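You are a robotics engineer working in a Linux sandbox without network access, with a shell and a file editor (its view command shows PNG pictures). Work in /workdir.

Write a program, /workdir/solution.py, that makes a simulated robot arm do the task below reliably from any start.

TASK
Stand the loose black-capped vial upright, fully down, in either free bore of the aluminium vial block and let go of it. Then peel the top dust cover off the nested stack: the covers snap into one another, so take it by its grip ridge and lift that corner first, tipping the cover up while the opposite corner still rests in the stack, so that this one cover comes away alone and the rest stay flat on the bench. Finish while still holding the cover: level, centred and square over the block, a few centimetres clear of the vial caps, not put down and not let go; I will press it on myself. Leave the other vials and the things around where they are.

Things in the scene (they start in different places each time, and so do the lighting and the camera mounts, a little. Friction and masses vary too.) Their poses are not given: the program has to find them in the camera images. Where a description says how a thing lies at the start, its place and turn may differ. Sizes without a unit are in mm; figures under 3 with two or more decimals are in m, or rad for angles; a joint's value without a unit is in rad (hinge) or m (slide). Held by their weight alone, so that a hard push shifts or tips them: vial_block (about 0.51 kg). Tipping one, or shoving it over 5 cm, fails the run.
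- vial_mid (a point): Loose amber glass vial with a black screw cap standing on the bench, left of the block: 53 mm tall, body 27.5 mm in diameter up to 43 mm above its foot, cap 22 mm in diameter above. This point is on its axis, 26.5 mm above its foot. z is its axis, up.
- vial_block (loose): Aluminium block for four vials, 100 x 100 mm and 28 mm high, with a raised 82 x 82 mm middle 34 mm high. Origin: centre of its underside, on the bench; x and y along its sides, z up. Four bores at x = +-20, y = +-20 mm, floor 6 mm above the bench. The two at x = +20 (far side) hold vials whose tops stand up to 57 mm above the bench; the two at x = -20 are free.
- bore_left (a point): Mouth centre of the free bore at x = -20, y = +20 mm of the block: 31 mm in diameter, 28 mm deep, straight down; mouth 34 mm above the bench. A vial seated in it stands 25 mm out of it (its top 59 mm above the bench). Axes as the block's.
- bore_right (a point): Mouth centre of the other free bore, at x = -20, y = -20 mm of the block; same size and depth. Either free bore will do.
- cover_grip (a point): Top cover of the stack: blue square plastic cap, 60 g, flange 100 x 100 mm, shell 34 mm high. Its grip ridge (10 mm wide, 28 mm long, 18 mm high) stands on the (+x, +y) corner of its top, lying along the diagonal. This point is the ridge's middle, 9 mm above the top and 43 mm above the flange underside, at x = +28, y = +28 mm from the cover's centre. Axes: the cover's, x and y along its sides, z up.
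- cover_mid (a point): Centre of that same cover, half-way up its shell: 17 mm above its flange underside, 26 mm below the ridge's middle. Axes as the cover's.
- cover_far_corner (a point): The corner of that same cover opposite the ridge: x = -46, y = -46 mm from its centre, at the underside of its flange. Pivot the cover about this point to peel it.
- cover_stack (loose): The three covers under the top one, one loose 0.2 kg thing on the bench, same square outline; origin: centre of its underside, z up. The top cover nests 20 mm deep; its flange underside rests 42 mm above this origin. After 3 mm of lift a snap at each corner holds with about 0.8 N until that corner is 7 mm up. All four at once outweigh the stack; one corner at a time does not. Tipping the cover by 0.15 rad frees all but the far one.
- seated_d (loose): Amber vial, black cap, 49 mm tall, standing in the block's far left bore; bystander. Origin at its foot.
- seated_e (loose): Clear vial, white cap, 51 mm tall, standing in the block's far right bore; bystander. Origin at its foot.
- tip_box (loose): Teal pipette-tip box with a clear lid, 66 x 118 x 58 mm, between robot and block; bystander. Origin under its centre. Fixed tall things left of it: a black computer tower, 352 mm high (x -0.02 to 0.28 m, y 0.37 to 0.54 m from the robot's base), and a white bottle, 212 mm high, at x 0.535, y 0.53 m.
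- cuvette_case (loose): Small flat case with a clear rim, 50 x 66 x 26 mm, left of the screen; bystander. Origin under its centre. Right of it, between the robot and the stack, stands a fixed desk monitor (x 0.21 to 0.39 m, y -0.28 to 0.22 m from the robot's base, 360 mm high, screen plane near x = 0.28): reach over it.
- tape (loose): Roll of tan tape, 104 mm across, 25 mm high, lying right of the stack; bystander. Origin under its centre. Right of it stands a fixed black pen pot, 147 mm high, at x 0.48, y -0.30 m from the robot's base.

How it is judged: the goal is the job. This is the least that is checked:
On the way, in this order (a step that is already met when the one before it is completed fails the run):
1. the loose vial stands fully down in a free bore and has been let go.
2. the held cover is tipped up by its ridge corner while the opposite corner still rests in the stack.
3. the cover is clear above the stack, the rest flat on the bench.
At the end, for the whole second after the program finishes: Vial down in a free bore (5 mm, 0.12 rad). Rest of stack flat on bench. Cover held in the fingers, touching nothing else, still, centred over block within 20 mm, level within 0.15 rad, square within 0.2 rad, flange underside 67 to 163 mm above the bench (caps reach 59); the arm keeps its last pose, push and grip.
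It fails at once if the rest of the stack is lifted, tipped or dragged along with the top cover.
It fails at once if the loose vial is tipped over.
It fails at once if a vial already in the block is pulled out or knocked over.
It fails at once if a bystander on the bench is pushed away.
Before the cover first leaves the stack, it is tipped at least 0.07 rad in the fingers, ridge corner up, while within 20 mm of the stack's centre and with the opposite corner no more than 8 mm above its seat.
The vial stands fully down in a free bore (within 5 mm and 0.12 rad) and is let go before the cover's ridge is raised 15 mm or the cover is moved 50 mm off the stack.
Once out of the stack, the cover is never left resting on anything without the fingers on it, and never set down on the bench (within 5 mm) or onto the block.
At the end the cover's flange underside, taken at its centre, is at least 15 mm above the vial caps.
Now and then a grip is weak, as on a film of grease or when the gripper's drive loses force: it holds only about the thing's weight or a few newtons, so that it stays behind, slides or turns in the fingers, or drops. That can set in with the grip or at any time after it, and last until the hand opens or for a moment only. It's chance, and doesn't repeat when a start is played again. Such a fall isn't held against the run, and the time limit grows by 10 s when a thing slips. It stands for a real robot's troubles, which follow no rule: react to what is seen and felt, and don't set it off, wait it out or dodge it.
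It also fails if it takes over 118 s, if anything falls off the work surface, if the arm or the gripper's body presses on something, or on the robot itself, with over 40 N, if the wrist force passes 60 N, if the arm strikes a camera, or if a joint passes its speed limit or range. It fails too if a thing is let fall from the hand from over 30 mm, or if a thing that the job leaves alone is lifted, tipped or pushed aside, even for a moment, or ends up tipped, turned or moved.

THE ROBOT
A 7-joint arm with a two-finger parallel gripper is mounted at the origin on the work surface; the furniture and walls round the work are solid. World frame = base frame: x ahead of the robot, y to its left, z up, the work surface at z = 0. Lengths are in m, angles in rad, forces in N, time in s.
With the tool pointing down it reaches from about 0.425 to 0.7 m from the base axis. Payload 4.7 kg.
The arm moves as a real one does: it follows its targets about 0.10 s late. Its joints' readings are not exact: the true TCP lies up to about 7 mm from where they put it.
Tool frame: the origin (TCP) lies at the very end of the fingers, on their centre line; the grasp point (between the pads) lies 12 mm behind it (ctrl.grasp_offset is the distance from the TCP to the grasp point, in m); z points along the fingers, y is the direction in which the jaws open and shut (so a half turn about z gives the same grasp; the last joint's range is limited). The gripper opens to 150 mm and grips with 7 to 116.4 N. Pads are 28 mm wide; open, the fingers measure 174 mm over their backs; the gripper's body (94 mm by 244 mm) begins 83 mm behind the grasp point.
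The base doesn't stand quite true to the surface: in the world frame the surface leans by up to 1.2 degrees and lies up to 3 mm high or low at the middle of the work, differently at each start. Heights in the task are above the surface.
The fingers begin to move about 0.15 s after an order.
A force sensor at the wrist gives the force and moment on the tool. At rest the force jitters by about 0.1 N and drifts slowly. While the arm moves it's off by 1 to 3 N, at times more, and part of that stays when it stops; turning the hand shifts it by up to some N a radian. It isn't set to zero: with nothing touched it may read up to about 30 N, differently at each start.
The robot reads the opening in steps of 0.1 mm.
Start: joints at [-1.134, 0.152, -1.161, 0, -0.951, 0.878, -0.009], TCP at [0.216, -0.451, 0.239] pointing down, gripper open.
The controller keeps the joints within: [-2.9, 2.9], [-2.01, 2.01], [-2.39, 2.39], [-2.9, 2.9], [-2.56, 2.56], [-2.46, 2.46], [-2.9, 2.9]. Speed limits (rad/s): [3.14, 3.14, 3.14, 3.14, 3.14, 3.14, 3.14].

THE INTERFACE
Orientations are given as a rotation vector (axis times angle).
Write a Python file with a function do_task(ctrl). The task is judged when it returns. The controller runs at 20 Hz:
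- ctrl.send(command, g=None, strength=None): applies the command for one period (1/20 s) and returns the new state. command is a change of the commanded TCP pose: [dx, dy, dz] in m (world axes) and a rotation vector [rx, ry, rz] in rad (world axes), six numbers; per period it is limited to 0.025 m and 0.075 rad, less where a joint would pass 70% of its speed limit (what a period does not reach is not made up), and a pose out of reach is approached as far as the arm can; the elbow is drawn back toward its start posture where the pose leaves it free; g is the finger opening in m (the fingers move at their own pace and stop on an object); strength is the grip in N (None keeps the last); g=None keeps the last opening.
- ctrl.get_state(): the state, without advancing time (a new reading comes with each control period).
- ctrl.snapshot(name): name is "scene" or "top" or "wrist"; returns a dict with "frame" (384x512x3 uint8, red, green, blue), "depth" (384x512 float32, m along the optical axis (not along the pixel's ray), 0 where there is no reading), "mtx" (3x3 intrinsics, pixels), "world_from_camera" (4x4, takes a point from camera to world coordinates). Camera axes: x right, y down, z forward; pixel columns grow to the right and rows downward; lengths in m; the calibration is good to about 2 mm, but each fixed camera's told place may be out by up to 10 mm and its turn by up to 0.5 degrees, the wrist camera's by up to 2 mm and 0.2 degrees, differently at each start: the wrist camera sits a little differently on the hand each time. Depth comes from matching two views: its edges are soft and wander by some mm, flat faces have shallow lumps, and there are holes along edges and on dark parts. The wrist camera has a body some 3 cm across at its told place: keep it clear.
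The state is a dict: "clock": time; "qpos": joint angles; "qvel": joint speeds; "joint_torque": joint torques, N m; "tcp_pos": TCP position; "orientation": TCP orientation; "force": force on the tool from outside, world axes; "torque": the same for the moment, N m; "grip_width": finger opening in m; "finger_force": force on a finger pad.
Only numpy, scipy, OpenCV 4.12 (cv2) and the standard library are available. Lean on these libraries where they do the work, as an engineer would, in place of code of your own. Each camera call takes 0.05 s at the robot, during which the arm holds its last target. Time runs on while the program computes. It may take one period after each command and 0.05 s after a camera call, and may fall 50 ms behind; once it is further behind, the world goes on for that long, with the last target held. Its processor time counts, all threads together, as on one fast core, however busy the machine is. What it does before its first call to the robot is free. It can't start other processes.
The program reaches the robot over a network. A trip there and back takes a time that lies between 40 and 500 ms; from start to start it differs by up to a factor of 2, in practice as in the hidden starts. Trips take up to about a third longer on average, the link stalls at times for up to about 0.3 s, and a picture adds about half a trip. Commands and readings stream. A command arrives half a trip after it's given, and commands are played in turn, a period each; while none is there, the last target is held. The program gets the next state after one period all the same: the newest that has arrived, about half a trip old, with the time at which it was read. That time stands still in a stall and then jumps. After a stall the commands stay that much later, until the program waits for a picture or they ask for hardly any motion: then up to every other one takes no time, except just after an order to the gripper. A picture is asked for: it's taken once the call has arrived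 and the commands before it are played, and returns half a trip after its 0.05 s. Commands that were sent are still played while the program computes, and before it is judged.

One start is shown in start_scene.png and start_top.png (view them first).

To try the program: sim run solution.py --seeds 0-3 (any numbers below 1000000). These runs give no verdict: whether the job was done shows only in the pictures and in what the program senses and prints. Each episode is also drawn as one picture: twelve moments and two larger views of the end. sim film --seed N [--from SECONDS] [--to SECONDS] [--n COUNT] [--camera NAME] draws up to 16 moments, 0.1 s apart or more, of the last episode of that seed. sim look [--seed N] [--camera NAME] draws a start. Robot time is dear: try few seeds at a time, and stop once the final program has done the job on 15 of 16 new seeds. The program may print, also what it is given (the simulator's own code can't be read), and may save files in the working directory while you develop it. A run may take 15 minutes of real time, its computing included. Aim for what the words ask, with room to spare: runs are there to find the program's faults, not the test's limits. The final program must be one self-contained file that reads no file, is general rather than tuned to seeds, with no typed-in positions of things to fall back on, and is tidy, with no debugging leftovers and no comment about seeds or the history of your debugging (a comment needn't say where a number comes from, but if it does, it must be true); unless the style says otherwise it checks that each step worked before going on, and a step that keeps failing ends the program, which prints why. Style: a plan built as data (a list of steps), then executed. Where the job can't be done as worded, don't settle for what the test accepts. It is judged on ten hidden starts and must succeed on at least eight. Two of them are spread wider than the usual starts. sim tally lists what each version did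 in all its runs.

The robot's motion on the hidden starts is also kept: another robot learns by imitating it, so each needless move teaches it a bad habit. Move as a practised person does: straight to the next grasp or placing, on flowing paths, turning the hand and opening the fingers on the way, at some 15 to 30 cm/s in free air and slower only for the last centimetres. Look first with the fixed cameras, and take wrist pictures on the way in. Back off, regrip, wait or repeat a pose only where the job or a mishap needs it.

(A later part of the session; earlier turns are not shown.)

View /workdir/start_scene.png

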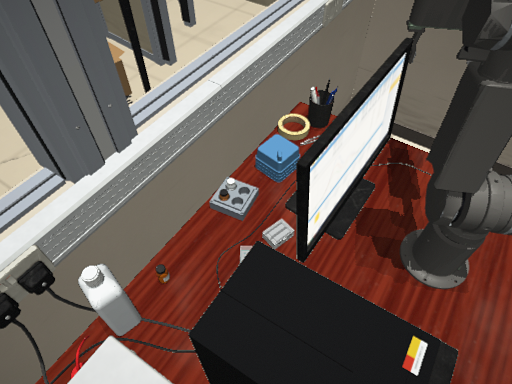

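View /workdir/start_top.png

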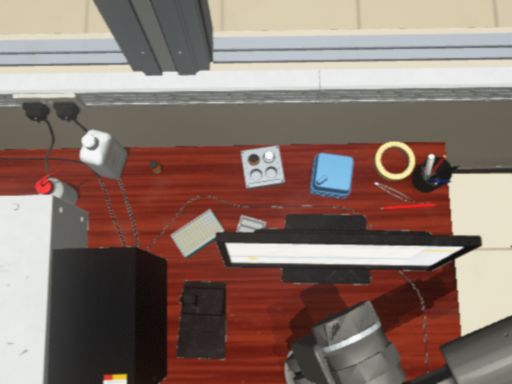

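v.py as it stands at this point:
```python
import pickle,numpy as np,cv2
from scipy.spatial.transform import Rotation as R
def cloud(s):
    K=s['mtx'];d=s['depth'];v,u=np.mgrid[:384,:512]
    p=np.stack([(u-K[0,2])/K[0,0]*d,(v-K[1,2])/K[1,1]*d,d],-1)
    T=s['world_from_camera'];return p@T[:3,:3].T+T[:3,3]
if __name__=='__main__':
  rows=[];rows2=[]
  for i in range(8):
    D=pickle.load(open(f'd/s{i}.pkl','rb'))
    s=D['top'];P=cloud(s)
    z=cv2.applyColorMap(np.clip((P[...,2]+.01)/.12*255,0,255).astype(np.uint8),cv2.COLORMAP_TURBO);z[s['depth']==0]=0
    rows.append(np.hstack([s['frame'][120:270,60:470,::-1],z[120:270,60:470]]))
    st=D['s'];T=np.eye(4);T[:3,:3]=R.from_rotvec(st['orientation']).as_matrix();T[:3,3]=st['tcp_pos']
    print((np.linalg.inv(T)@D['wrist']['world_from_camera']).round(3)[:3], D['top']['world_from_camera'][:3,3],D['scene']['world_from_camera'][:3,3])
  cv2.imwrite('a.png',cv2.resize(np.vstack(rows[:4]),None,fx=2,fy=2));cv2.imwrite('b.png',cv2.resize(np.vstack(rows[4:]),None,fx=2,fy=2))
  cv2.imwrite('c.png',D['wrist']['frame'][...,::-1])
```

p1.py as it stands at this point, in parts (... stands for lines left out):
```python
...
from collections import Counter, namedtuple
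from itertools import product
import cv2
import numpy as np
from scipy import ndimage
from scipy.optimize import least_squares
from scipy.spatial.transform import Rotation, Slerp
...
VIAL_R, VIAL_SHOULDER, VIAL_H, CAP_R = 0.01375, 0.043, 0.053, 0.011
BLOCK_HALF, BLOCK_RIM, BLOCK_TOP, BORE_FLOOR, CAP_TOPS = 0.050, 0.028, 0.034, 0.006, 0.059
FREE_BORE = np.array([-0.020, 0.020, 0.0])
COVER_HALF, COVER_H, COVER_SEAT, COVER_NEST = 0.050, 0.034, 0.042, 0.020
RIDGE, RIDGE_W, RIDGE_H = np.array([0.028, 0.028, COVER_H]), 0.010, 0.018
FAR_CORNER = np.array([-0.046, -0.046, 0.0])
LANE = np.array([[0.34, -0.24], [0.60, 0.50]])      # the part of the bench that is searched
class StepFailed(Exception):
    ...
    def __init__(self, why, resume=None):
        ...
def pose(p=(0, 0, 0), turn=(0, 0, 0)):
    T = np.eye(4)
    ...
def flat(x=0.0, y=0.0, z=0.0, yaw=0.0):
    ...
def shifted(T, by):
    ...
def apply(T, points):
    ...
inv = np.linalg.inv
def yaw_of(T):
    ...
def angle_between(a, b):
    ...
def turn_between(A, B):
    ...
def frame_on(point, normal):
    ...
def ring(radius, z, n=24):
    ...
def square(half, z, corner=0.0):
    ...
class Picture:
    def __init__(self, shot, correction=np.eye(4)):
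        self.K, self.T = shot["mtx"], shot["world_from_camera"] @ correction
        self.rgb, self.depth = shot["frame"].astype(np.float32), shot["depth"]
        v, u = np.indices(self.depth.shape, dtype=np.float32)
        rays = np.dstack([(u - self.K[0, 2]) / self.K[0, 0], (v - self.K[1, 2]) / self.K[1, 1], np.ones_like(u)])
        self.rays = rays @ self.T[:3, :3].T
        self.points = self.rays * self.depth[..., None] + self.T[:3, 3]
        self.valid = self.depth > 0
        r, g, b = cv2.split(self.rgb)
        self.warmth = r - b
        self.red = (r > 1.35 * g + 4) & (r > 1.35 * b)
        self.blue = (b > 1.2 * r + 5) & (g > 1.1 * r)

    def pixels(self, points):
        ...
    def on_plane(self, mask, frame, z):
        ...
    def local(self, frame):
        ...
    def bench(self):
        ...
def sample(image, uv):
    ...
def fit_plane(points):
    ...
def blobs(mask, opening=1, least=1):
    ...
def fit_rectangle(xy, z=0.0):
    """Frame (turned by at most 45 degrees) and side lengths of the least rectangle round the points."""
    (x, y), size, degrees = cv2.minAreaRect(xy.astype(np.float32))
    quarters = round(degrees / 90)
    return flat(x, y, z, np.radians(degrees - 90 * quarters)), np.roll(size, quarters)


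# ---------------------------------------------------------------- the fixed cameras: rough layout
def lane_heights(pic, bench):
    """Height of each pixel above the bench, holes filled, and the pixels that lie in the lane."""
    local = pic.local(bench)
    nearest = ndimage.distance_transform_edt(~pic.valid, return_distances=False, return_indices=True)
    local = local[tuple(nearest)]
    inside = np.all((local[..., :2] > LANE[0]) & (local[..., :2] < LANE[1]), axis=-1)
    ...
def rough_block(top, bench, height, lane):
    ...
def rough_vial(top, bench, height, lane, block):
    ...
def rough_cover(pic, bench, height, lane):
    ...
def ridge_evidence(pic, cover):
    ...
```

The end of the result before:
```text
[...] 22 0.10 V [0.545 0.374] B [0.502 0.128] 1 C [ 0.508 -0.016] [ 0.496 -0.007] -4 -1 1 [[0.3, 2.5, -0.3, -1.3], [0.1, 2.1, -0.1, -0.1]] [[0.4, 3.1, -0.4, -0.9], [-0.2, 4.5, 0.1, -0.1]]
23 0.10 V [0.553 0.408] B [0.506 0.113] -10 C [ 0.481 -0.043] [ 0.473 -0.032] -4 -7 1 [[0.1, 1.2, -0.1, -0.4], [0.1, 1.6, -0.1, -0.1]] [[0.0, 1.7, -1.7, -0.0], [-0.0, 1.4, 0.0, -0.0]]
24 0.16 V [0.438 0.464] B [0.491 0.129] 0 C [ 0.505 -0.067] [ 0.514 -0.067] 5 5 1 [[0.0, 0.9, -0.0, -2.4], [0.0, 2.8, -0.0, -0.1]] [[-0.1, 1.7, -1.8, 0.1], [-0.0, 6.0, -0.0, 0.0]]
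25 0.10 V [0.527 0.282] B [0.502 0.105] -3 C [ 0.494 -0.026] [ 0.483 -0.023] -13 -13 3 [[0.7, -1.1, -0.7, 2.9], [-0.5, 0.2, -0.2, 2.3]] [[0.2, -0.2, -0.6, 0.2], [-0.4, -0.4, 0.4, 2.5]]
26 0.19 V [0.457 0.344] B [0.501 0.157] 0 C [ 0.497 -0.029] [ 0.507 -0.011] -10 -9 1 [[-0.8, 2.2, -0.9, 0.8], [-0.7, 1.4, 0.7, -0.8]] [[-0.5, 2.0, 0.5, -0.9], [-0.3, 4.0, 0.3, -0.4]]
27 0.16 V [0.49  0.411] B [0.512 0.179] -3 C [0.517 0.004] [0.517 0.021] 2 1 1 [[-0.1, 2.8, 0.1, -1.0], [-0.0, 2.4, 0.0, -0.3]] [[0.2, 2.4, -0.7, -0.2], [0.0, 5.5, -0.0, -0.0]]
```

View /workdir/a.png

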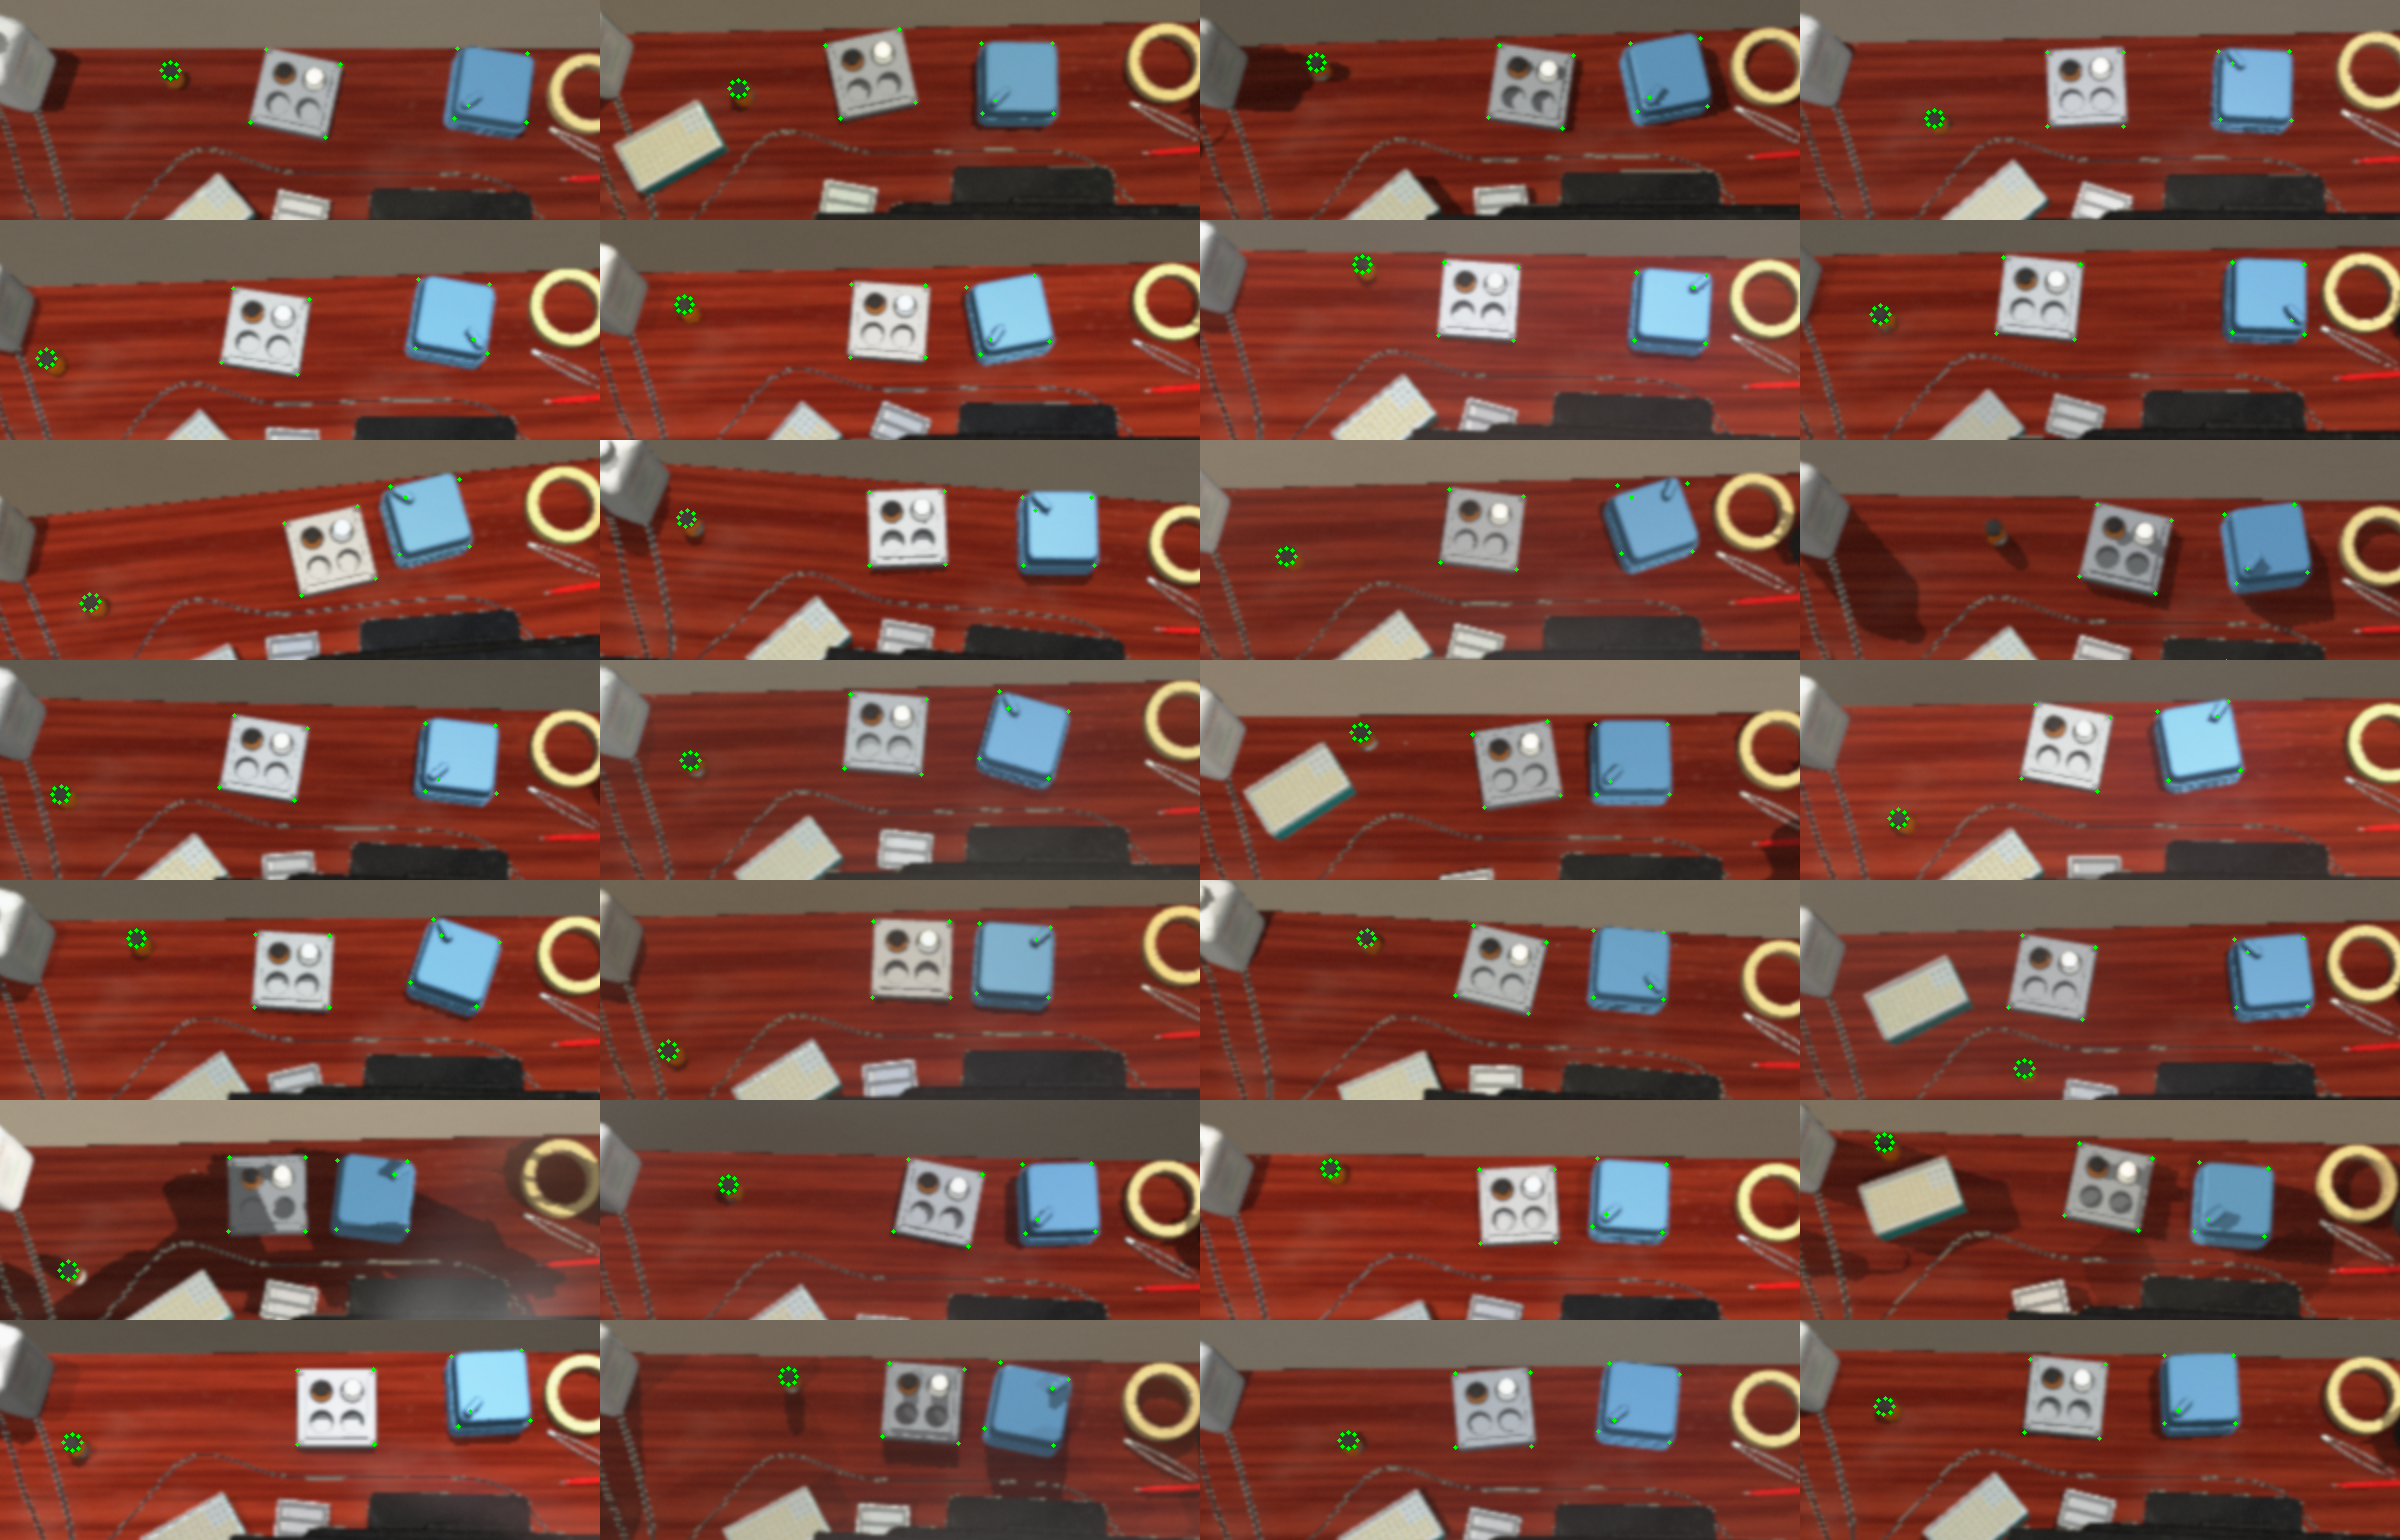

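```bash
cd /workdir; python3 - <<'E'
s=open('p1.py').read()
s=s.replace("""        self.warmth = r - b
""","""        self.warmth, self.hue = r - b, (r - b) / (r + b + 10)
""")
s=s.replace("""# ---------------------------------------------------------------- the fixed cameras""",'''def find_edges(pic, uv, outward, reach):
    """How far along `outward` (pixels) from each point the colour turns warmer; NaN where it does not."""
    steps = np.arange(-reach - 2, reach + 2.1, 0.5)
    lines = uv[:, None] + steps[:, None] * outward[:, None]
    hue = sample(pic.hue, lines)
    rise = hue[:, 8:] * 0 + hue[:, 6:-2] - hue[:, 2:-6]
    near = rise.argmax(1)[:, None] + np.arange(9)
    slope = np.diff(np.take_along_axis(sample(pic.warmth, lines), near, 1)).clip(0) ** 2
    at = (slope * (steps[near[:, 1:]] - 0.25)).sum(1) / (slope.sum(1) + 1e-9)
    return np.where((rise.max(1) > 0.10) & (slope.sum(1) > 20), at, np.nan)


def fit_outline(pic, frame, shape, reaches=(6, 3, 2), turns=True):
    """Slide and turn a frame in its own plane until its convex shape's outline lies on the picture's edges.

    Block, cover and vial cap are all colder in colour than what surrounds them.
    Returns the frame and the share of the outline that fits.
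    """
    for reach in reaches:
        corners = pic.pixels(apply(frame, shape))
        hull = cv2.convexHull(corners.astype(np.float32), returnPoints=False).ravel()
        side = corners[np.roll(hull, -1)] - corners[hull]
        walk = np.r_[0, np.cumsum(np.linalg.norm(side, axis=1))]
        at = np.linspace(0, walk[-1], 160, endpoint=False)
        which = np.searchsorted(walk, at, "right") - 1
        points = np.column_stack([np.interp(at, walk, c) for c in shape[np.r_[hull, hull[0]]].T])
        outward = side[which][:, ::-1] * [1, -1] / np.diff(walk)[which, None]
        uv = pic.pixels(apply(frame, points))
        off = find_edges(pic, uv, outward, reach)
        in_front = apply(inv(pic.T), apply(frame, points))[:, 2] - 0.05
        seen = np.isfinite(off) & (sample(pic.nearest, uv) > in_front)
        seen &= np.all((uv > 3) & (uv < np.array(pic.depth.shape[::-1]) - 4), axis=1)
        if seen.sum() < 30:
            return frame, 0.0
        nudges = [flat(x=0.001), flat(y=0.001), flat(yaw=0.01 * turns)]
        J = np.column_stack([((pic.pixels(apply(frame @ n, points)) - uv) * outward).sum(1) for n in nudges]
                            + [np.ones(len(uv))])[seen]
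        prior = np.array([0.05, 0.05, 0.05, 2.0])
        fit = least_squares(lambda x: np.r_[J @ x - off[seen], prior * x], np.zeros(4),
                            lambda x: np.vstack([J, np.diag(prior)]), loss="cauchy", f_scale=reach / 5)
        frame = frame @ flat(0.001 * fit.x[0], 0.001 * fit.x[1], 0, 0.01 * fit.x[2])
    DBG.append((uv[seen],(uv+outward*off[:,None])[seen],fit))
    return frame, (abs(fit.fun[:-4]) < 0.8).sum() / len(uv)

DBG=[]
# ---------------------------------------------------------------- the fixed cameras''')
s=s.replace("hue[:, 8:] * 0 + ","")
s=s.replace("""        r, g, b = cv2""","""        self.nearest = cv2.erode(np.where(self.valid, self.depth, 9).astype(np.float32), np.ones((9, 9), np.uint8))
        r, g, b = cv2""")
open('p1.py','w').write(s)
E
cat > t2.py <<'E'
from p1 import *
import pickle,time
log,pics=pickle.load(open('d/ex.pkl','rb'))
BL=np.vstack([square(.05,0),square(.05,.028)]);CAP=np.vstack([ring(.011,.044),ring(.011,.053)])
CV=np.vstack([square(.05,-.042,.01),square(.05,.002,.01),square(.045,.034,.01)])
L=[]
for i,p in enumerate(pics):
    if 'wrist' not in p: continue
    w=Picture(p['wrist'])
    try:b=w.bench()
    except StepFailed: continue
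    print(i,'bench',b[:3,2].round(4),apply(b,[.5,.15,0]).round(4))
    for n,T,S in (('B',flat(.506,.17,0,-.2),BL),('V',flat(.527,.332),CAP),('C',flat(.508,-.075,.042,-.15),CV)):
        F,q=fit_outline(w,b@T,S,(10,6,3,2),n!='V')
        if q>.3:
            loc=w.local(F);m=w.valid&(abs(loc[...,:2]).max(-1)<(.005 if n!='C' else .015))
            print('   ',n,(F[:3,3]*1e3).round(1),round(yaw_of(F),3),round(q,2),'grow',DBG[-1][2].x[3].round(2),'h',np.median(loc[m][:,2]).round(4) if m.any() else 0)
            c=DBG[-1][0].mean(0).astype(int);r=30 if n=='V' else 80
            f=cv2.resize(cv2.getRectSubPix(p['wrist']['frame'][...,::-1].copy(),(2*r+1,2*r+1),(float(c[0]),float(c[1]))),(400,400),interpolation=0);k=400/(2*r+1)
            for u in DBG[-1][1]: cv2.circle(f,tuple(((u-c+r+.5)*k).astype(int)),1,(0,255,0),-1)
            for u in w.pixels(apply(F,S)): cv2.circle(f,tuple(((u-c+r+.5)*k).astype(int)),1,(0,0,255),-1)
            L.append(f)
L+= [L[0]*0]*(-len(L)%5)
cv2.imwrite('a.png',np.vstack([np.hstack(L[i:i+5]) for i in range(0,len(L),5)]))
E
python3 t2.py
```

View /workdir/a.png

```text
1 bench [ 0.0084 -0.0187  0.9998] [0.5   0.15  0.002]
    B [507.2 177.4   2.4] -0.209 0.99 grow 0.11 h 0.0349
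    V [528.2 339.5   5.3] 0.0 0.42 grow -0.17 h 0.0524
    C [510.  -75.1  39.7] -0.159 0.79 grow 0.12 h 0.5423
2 bench [ 0.0085 -0.0194  0.9998] [0.5    0.15   0.0009]
    B [507.8 177.7   1.3] -0.208 0.62 grow 0.11 h 0.0331
3 bench [ 0.0058 -0.0197  0.9998] [0.5    0.15   0.0014]
    B [507.6 178.6   1.9] -0.208 1.0 grow 0.14 h 0.0337
    V [528.4 340.4   5. ] 0.0 0.61 grow -0.26 h 0.0539
4 bench [ 0.004  -0.0153  0.9999] [5.0e-01 1.5e-01 2.0e-04]
    B [509.8 177.3   0.6] -0.209 0.38 grow 0.09 h 0
    C [511.9 -74.3  38.8] -0.156 0.59 grow -0.26 h 0.0341
5 bench [ 0.006  -0.0196  0.9998] [0.5    0.15   0.0017]
    B [509.2 178.1   2.2] -0.207 0.51 grow 0.26 h 0
    C [511.1 -74.9  39.2] -0.163 0.76 grow -0.12 h 0.0344
6 bench [ 0.009  -0.0191  0.9998] [0.5    0.15   0.0016]
    B [508.9 176.3   2. ] -0.21 0.44 grow 0.32 h 0
    C [511.1 -76.8  39.2] -0.162 0.7 grow -0.33 h 0.249
7 bench [ 0.011  -0.0157  0.9998] [ 5.0e-01  1.5e-01 -4.0e-04]
    B [ 5.067e+02  1.745e+02 -1.000e-01] -0.212 0.61 grow 0.16 h 0.0343
    V [528.  336.5   2.2] 0.0 0.81 grow -0.6 h 0.0529
    C [508.3 -77.2  37.9] -0.163 0.52 grow -0.45 h 0.034
8 bench [ 0.0108 -0.0135  0.9999] [ 0.5    0.15  -0.001]
    B [505.7 173.4  -0.8] -0.211 1.0 grow 0.05 h 0.0335
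    V [527.1 335.9   1.2] 0.0 1.0 grow -0.46 h 0.0529
9 bench [ 0.0119 -0.0123  0.9999] [5.0e-01 1.5e-01 2.0e-04]
    B [5.051e+02 1.740e+02 5.000e-01] -0.21 0.99 grow 0.08 h 0.0339
    V [526.1 336.6   2.2] 0.0 1.0 grow -0.26 h 0.5133
    C [507.6 -78.   39.3] -0.161 0.57 grow -0.02 h 0.0337
10 bench [ 0.0123 -0.0055  0.9999] [0.5    0.15   0.0007]
    V [528.1 332.7   1.4] 0.0 1.0 grow -0.32 h 0.0522
11 bench [ 0.0067 -0.0075  0.9999] [5.0e-01 1.5e-01 3.0e-04]
    B [5.103e+02 1.724e+02 4.000e-01] -0.209 0.49 grow 0.05 h 0.0345
    C [511.7 -79.   40.6] -0.163 0.31 grow -0.44 h 0
12 bench [ 0.0064 -0.0079  0.9999] [5.0e-01 1.5e-01 3.0e-04]
    B [5.102e+02 1.727e+02 4.000e-01] -0.211 0.5 grow 0.03 h 0.0339
    V [531.1 335.8   1.5] 0.0 0.35 grow -1.14 h 0.0539
```

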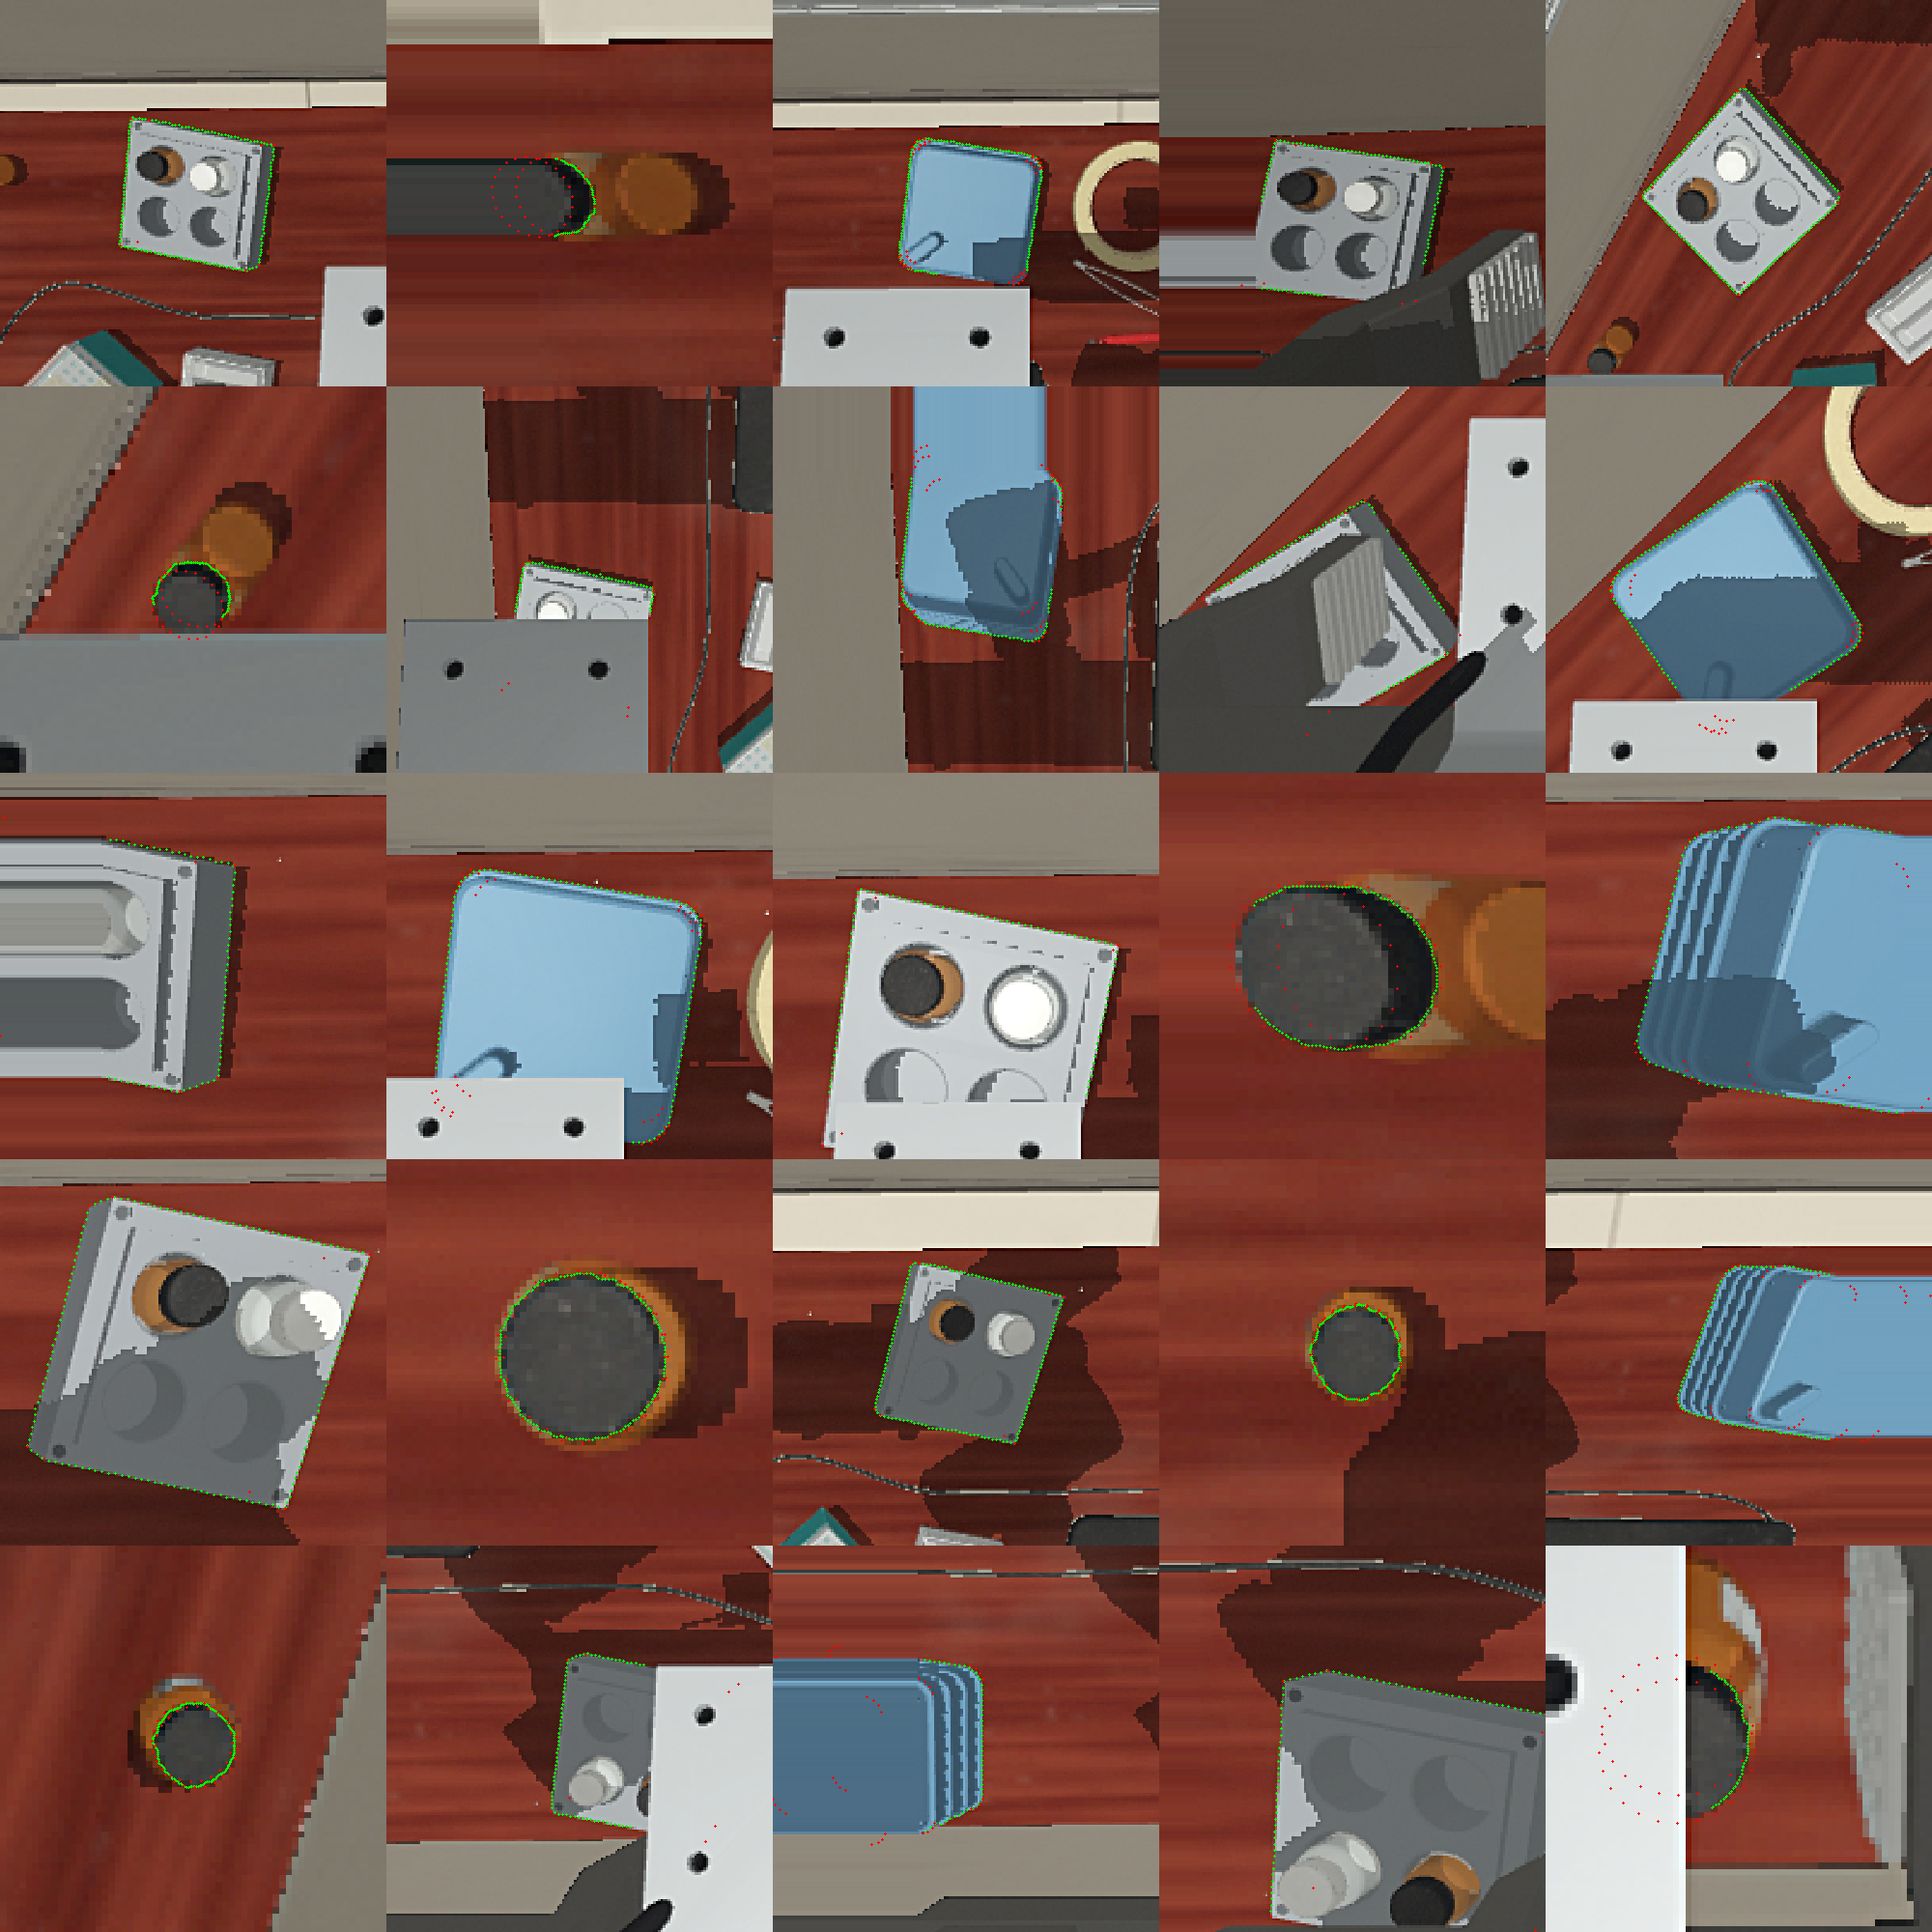

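```bash
cd /workdir; cat > ik.py <<'E'
import numpy as np,cv2
from scipy.spatial.transform import Rotation as R
AX=np.array([[0,0,1],[0,1,0],[0,-1,0],[0,0,1],[0,-1,0],[0,1,0],[0,0,1.]])
OFF=np.array([[0,0,.241],[0,.0034,0],[0,.0034,.3416],[0,.0034,.1862],[0,-.0018,.1862],[0,-.0018,.1148],[0,-.0018,.181],[0,0,.181]])
Q0=np.array([-1.134,0.152,-1.161,0,-0.951,0.878,-0.009])
def fk(q):
    p=OFF[0].copy();M=np.eye(3);os=[];ax=[];Ms=[]
    for j in range(7):
        os.append(p.copy());ax.append(M@AX[j]);M=M@cv2.Rodrigues(AX[j]*q[j])[0];Ms.append(M);p=p+M@OFF[j+1]
    return p,M,np.array(os),np.array(ax),Ms
def ik(p,M,q):
    q=q.copy()
    for _ in range(150):
        a,B,o,ax,_m=fk(q);J=np.vstack([np.cross(ax,a-o).T,ax.T]);e=np.r_[p-a,R.from_matrix(M@B.T).as_rotvec()]
        Ji=np.linalg.pinv(J);d=Ji@e+.2*(np.eye(7)-Ji@J)@(Q0-q);q+=d*min(1,.2/abs(d).max())
    return q
def hand(phi,th): return (R.from_euler('ZY',[phi,th])*R.from_euler('y',np.pi)).as_matrix()
if __name__=='__main__':
    import pickle
    log,pics=pickle.load(open('d/ex.pkl','rb'))
    for p in pics:
        s=p['s'];print(s['qpos'].round(2),ik(s['tcp_pos'],R.from_rotvec(s['orientation']).as_matrix(),s['qpos']).round(2))
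    for p,phi,th in (((.54,.24,.14),-147,.3),((.54,.24,.14),-147,.5),((.54,.24,.14),-135,.5),((.54,.07,.09),-160,.3),((.54,.05,.09),-135,.7),((.54,-.1,.09),160,.3),((.54,-.1,.09),135,.7),((.49,.15,.04),0,-.35)):
        q=ik(np.array(p),hand(np.radians(phi),th),np.array([0,.2,-1.3,0,-.9,.7,-np.radians(phi)]));o=fk(q)[2];W=np.array(p)-.362*hand(np.radians(phi),th)[:,2]
        print(p,phi,th,q.round(2),'approx',round(np.arctan2(W[1],W[0])-np.radians(phi),2),o[4].round(2),o[5].round(2))
E
python3 ik.py
cat > t3.py <<'E'
from p1 import *
import pickle
for i in range(28):
    D=pickle.load(open(f'd/s{i}.pkl','rb'));w=Picture(D['wrist']);s=D['s'];T=pose(s['tcp_pos'],s['orientation']);o=[]
    for sg in(1,-1):
        P=np.c_[np.linspace(-.007,.007,25),np.full(25,sg*.075),np.zeros(25)]
        uv=w.pixels(apply(T,P));d=w.pixels(apply(T,P+[0,-sg*.001,0]))-uv;n=np.linalg.norm(d,axis=1)
        off=find_edges(w,uv,d/n[:,None],5)/n;o+=[-sg*np.nanmedian(off),np.nanstd(off),np.isfinite(off).sum()]
    print(i,np.round(o,2),round((o[0]+o[3])/2,2),(inv(T)@w.T)[:3,3].round(4))
log,pics=pickle.load(open('d/ex.pkl','rb'))
W=[Picture(pics[i]['wrist']) for i in (1,4,5,6,7,9)];Bs=[w.bench() for w in W]
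for fc,sh,sc,fz in product((.01,.012,.014),(.043,.044,.045),(.008,.011),(.002,.004)):
    CV=np.vstack([square(.05,-.042,fc),square(.05,fz,fc),square(sh,.034,sc)]);c=[]
    for w,b in zip(W,Bs): fit_outline(w,b@flat(.508,-.075,.042,-.15),CV,(6,3,2));c.append(np.r_[DBG[-1][2].cost,DBG[-1][2].x[3]])
    print(fc,sh,sc,fz,np.mean(c,0).round(2))
E
python3 t3.py
```

```text
[-1.13  0.16 -1.17  0.   -0.96  0.88 -0.01] [-1.13  0.16 -1.17  0.   -0.95  0.88 -0.01]
[-0.23  0.27 -0.52  0.   -0.86  1.47 -0.23] [-0.23  0.27 -0.53  0.   -0.85  1.47 -0.23]
[-0.05 -0.15 -1.09 -0.2  -0.94  0.92 -0.11] [-0.05 -0.14 -1.08 -0.2  -0.96  0.91 -0.11]
[-0.04  0.18 -0.75  0.42 -0.92  1.26  1.18] [-0.04  0.18 -0.75  0.42 -0.93  1.26  1.18]
[ 0.31  0.29 -0.57 -0.03 -0.88  1.41  1.87] [ 0.31  0.29 -0.58 -0.03 -0.87  1.42  1.87]
[-0.12  0.01 -1.26 -0.02 -0.98  0.88  0.62] [-0.12  0.01 -1.25 -0.02 -1.01  0.86  0.62]
[-0.2   0.03 -1.44 -0.   -0.93  0.71 -0.19] [-0.2   0.04 -1.44 -0.   -0.94  0.7  -0.19]
[ 0.3   0.08 -1.46 -0.01 -0.91  0.67  0.31] [ 0.3   0.08 -1.46 -0.01 -0.91  0.67  0.31]
[ 0.63  0.31 -1.24 -0.02 -0.83  0.74  0.62] [ 0.63  0.31 -1.23 -0.02 -0.84  0.74  0.62]
[ 0.54  0.7  -0.17  0.13 -0.52  1.91  0.64] [ 0.54  0.68 -0.21  0.13 -0.48  1.93  0.63]
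[ 0.59  0.45 -0.47  0.02 -0.7   1.52 -1.25] [ 0.59  0.46 -0.45  0.02 -0.73  1.49 -1.25]
[ 0.59  0.37 -0.78  0.02 -0.82  1.19 -2.53] [ 0.59  0.38 -0.75  0.02 -0.87  1.16 -2.53]
[ 0.57  0.39 -1.15  0.02 -0.8   0.82 -2.56] [ 0.57  0.39 -1.14  0.02 -0.83  0.8  -2.56]
(0.54, 0.24, 0.14) -147 0.3 [ 0.36  0.1  -1.5   0.07 -0.77  0.47  2.92] approx 2.95 [0.38 0.15 0.57] [0.45 0.18 0.49]
(0.54, 0.24, 0.14) -147 0.5 [ 0.31 -0.08 -1.75  0.15 -0.74  0.25  2.83] approx 2.92 [0.32 0.11 0.54] [0.39 0.15 0.46]
(0.54, 0.24, 0.14) -135 0.5 [ 0.21 -0.03 -1.71  0.31 -0.78  0.28  2.47] approx 2.63 [0.35 0.08 0.54] [0.42 0.12 0.46]
(0.54, 0.07, 0.09) -160 0.3 [ 0.05  0.01 -1.71  0.1  -0.77  0.36  2.81] approx 2.87 [0.37 0.03 0.53] [0.44 0.04 0.44]
(0.54, 0.05, 0.09) -135 0.7 [-0.47 -0.03 -1.95  0.75 -0.86  0.24  1.58] approx 2.06 [ 0.31 -0.14  0.45] [ 0.38 -0.11  0.37]
(0.54, -0.1, 0.09) 160 0.3 [-0.14  0.01 -1.71 -0.07 -0.75  0.38 -2.91] approx -2.94 [ 0.37 -0.04  0.53] [ 0.44 -0.06  0.44]
(0.54, -0.1, 0.09) 135 0.7 [ 0.28 -0.1  -2.05 -0.76 -0.66  0.3  -1.7 ] approx -2.18 [0.3  0.1  0.45] [0.37 0.07 0.37]
(0.49, 0.15, 0.04) 0 -0.35 [ 0.41 -0.08 -1.94 -0.17 -0.68  0.28  0.48] approx 0.39 [0.3  0.14 0.47] [0.37 0.15 0.38]
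0 [ 1.06  0.08 25.   -0.16  0.27 25.  ] 0.45 [-0.0765 -0.0136 -0.2019]
1 [ 2.17  0.07 25.    1.43  0.32 25.  ] 1.8 [-0.0765 -0.0139 -0.201 ]
2 [ 0.12  0.07 25.    0.24  0.28 25.  ] 0.18 [-0.0765 -0.0138 -0.201 ]
3 [ 1.4   0.08 25.    0.31  0.31 25.  ] 0.85 [-0.0766 -0.0137 -0.2015]
4 [ 0.32  0.06 25.    0.7   0.32 25.  ] 0.51 [-0.0765 -0.0138 -0.2018]
5 [1.0e-02 6.0e-02 2.5e+01 8.0e-02 2.9e-01 2.5e+01] 0.05 [-0.0763 -0.0138 -0.2015]
6 [ 1.09  0.07 25.   -0.63  0.33 25.  ] 0.23 [-0.0765 -0.0138 -0.2017]
7 [ 1.7   0.06 25.    0.78  0.3  25.  ] 1.24 [-0.0765 -0.0137 -0.2016]
8 [ 1.59  0.06 25.    0.82  0.32 25.  ] 1.21 [-0.0766 -0.0138 -0.2017]
9 [ 0.26  0.07 25.   -0.83  0.31 20.  ] -0.28 [-0.0766 -0.0138 -0.2016]
10 [ 1.98  0.07 25.    1.9   0.28 25.  ] 1.94 [-0.0764 -0.0138 -0.2019]
11 [-0.29  0.06 25.   -0.09  0.37 25.  ] -0.19 [-0.0766 -0.0137 -0.2015]
12 [ 1.97  0.06 25.    0.46  0.27 25.  ] 1.22 [-0.0767 -0.0136 -0.2017]
13 [ 0.13  0.07 25.   -1.34  0.29 25.  ] -0.6 [-0.0765 -0.0138 -0.2018]
14 [ 0.8   0.09 25.   -0.27  0.25 25.  ] 0.27 [-0.0766 -0.0137 -0.2016]
15 [ 3.55  0.07 25.    1.59  0.33 25.  ] 2.57 [-0.0764 -0.0138 -0.2017]
16 [ 1.71  0.07 25.   -0.12  0.3  25.  ] 0.8 [-0.0767 -0.0138 -0.2021]
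17 [ 1.81  0.08 25.    0.26  0.31 25.  ] 1.03 [-0.0764 -0.0137 -0.2017]
18 [ 1.37  0.06 25.   -0.23  0.31 25.  ] 0.57 [-0.0766 -0.0137 -0.2018]
19 [ 2.26  0.07 25.    1.31  0.31 25.  ] 1.79 [-0.0766 -0.0137 -0.2022]
20 [ 1.    0.07 25.    0.04  0.28 25.  ] 0.52 [-0.0765 -0.0138 -0.201 ]
21 [ 0.91  0.07 25.   -0.19  0.25 25.  ] 0.36 [-0.0767 -0.0138 -0.2019]
22 [ 0.36  0.07 25.    0.11  0.24 25.  ] 0.23 [-0.0765 -0.0138 -0.202 ]
23 [ 1.49  0.08 25.   -0.38  0.26 25.  ] 0.56 [-0.0765 -0.0138 -0.2021]
24 [ 2.05  0.07 25.    2.34  0.29 25.  ] 2.2 [-0.0765 -0.0138 -0.201 ]
25 [ 2.61  0.08 25.    1.8   0.3  25.  ] 2.2 [-0.0767 -0.0138 -0.2021]
26 [ 1.69  0.07 25.    0.69  0.25 25.  ] 1.19 [-0.0767 -0.0138 -0.2017]
27 [-1.01  0.07 25.   -0.66  0.26 25.  ] -0.83 [-0.0765 -0.0138 -0.201 ]
0.01 0.043 0.008 0.002 [3.39 0.13]
0.01 0.043 0.008 0.004 [ 3.36 -0.04]
0.01 0.043 0.011 0.002 [3.41 0.14]
0.01 0.043 0.011 0.004 [ 3.37 -0.03]
0.01 0.044 0.008 0.002 [2.95 0.02]
0.01 0.044 0.008 0.004 [ 3.13 -0.09]
0.01 0.044 0.011 0.002 [2.95 0.05]
0.01 0.044 0.011 0.004 [ 3.14 -0.08]
0.01 0.045 0.008 0.002 [ 2.97 -0.19]
0.01 0.045 0.008 0.004 [ 2.88 -0.28]
0.01 0.045 0.011 0.002 [ 2.65 -0.17]
0.01 0.045 0.011 0.004 [ 2.68 -0.27]
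0.012 0.043 0.008 0.002 [2.03 0.21]
0.012 0.043 0.008 0.004 [2.02 0.05]
0.012 0.043 0.011 0.002 [1.98 0.21]
0.012 0.043 0.011 0.004 [1.98 0.06]
0.012 0.044 0.008 0.002 [1.61 0.1 ]
0.012 0.044 0.008 0.004 [1.78 0.01]
0.012 0.044 0.011 0.002 [1.57 0.13]
0.012 0.044 0.011 0.004 [1.73 0.02]
0.012 0.045 0.008 0.002 [ 2.01 -0.11]
0.012 0.045 0.008 0.004 [ 1.79 -0.21]
0.012 0.045 0.011 0.002 [ 1.58 -0.09]
0.012 0.045 0.011 0.004 [ 1.43 -0.19]
0.014 0.043 0.008 0.002 [1.89 0.34]
0.014 0.043 0.008 0.004 [1.82 0.22]
0.014 0.043 0.011 0.002 [1.9  0.34]
0.014 0.043 0.011 0.004 [1.81 0.22]
0.014 0.044 0.008 0.002 [1.56 0.22]
0.014 0.044 0.008 0.004 [1.55 0.13]
0.014 0.044 0.011 0.002 [1.58 0.25]
0.014 0.044 0.011 0.004 [1.61 0.15]
0.014 0.045 0.008 0.002 [ 2.28 -0.04]
0.014 0.045 0.008 0.004 [ 2.06 -0.12]
0.014 0.045 0.011 0.002 [ 1.92 -0.01]
0.014 0.045 0.011 0.004 [ 1.69 -0.09]
```

```bash
cd /workdir; cat > v7.py <<'E'
from v import *;from ik import *
log,pics=pickle.load(open('d/ex.pkl','rb'))
exec(open('v4.py').read().split("def proj")[1].split("P=np.vstack")[0].join(["def proj",""]))
rows=[]
for j,rz in ((4,(-.1,.2)),(3,(-.25,.28))):
  H=[];C=[]
  for p in pics:
    a,M,o,ax,Ms=fk(p['s']['qpos'])
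    for n in('top','scene'):
        if n in p:
            P=cloud(p[n])[p[n]['depth']>0];P=P[P[:,2]>.39];q=(P-o[j])@Ms[j];q=q[(abs(q[:,:2]).max(1)<.14)&(q[:,2]>rz[0])&(q[:,2]<rz[1])];H.append(q);C.append(np.tile((0,0,255) if n=='top' else (255,0,0),(len(q),1)))
  H=np.vstack(H);C=np.vstack(C);al=H[:,0]<9
  rows.append(np.hstack([proj(H,C,0,2,(-.15,.15),(-.25,.3),al,1500,.05),proj(H,C,1,2,(-.15,.15),(-.25,.3),al,1500,.05)]))
cv2.imwrite('a.png',np.hstack(rows))
E
python3 v7.py
```

View /workdir/a.png

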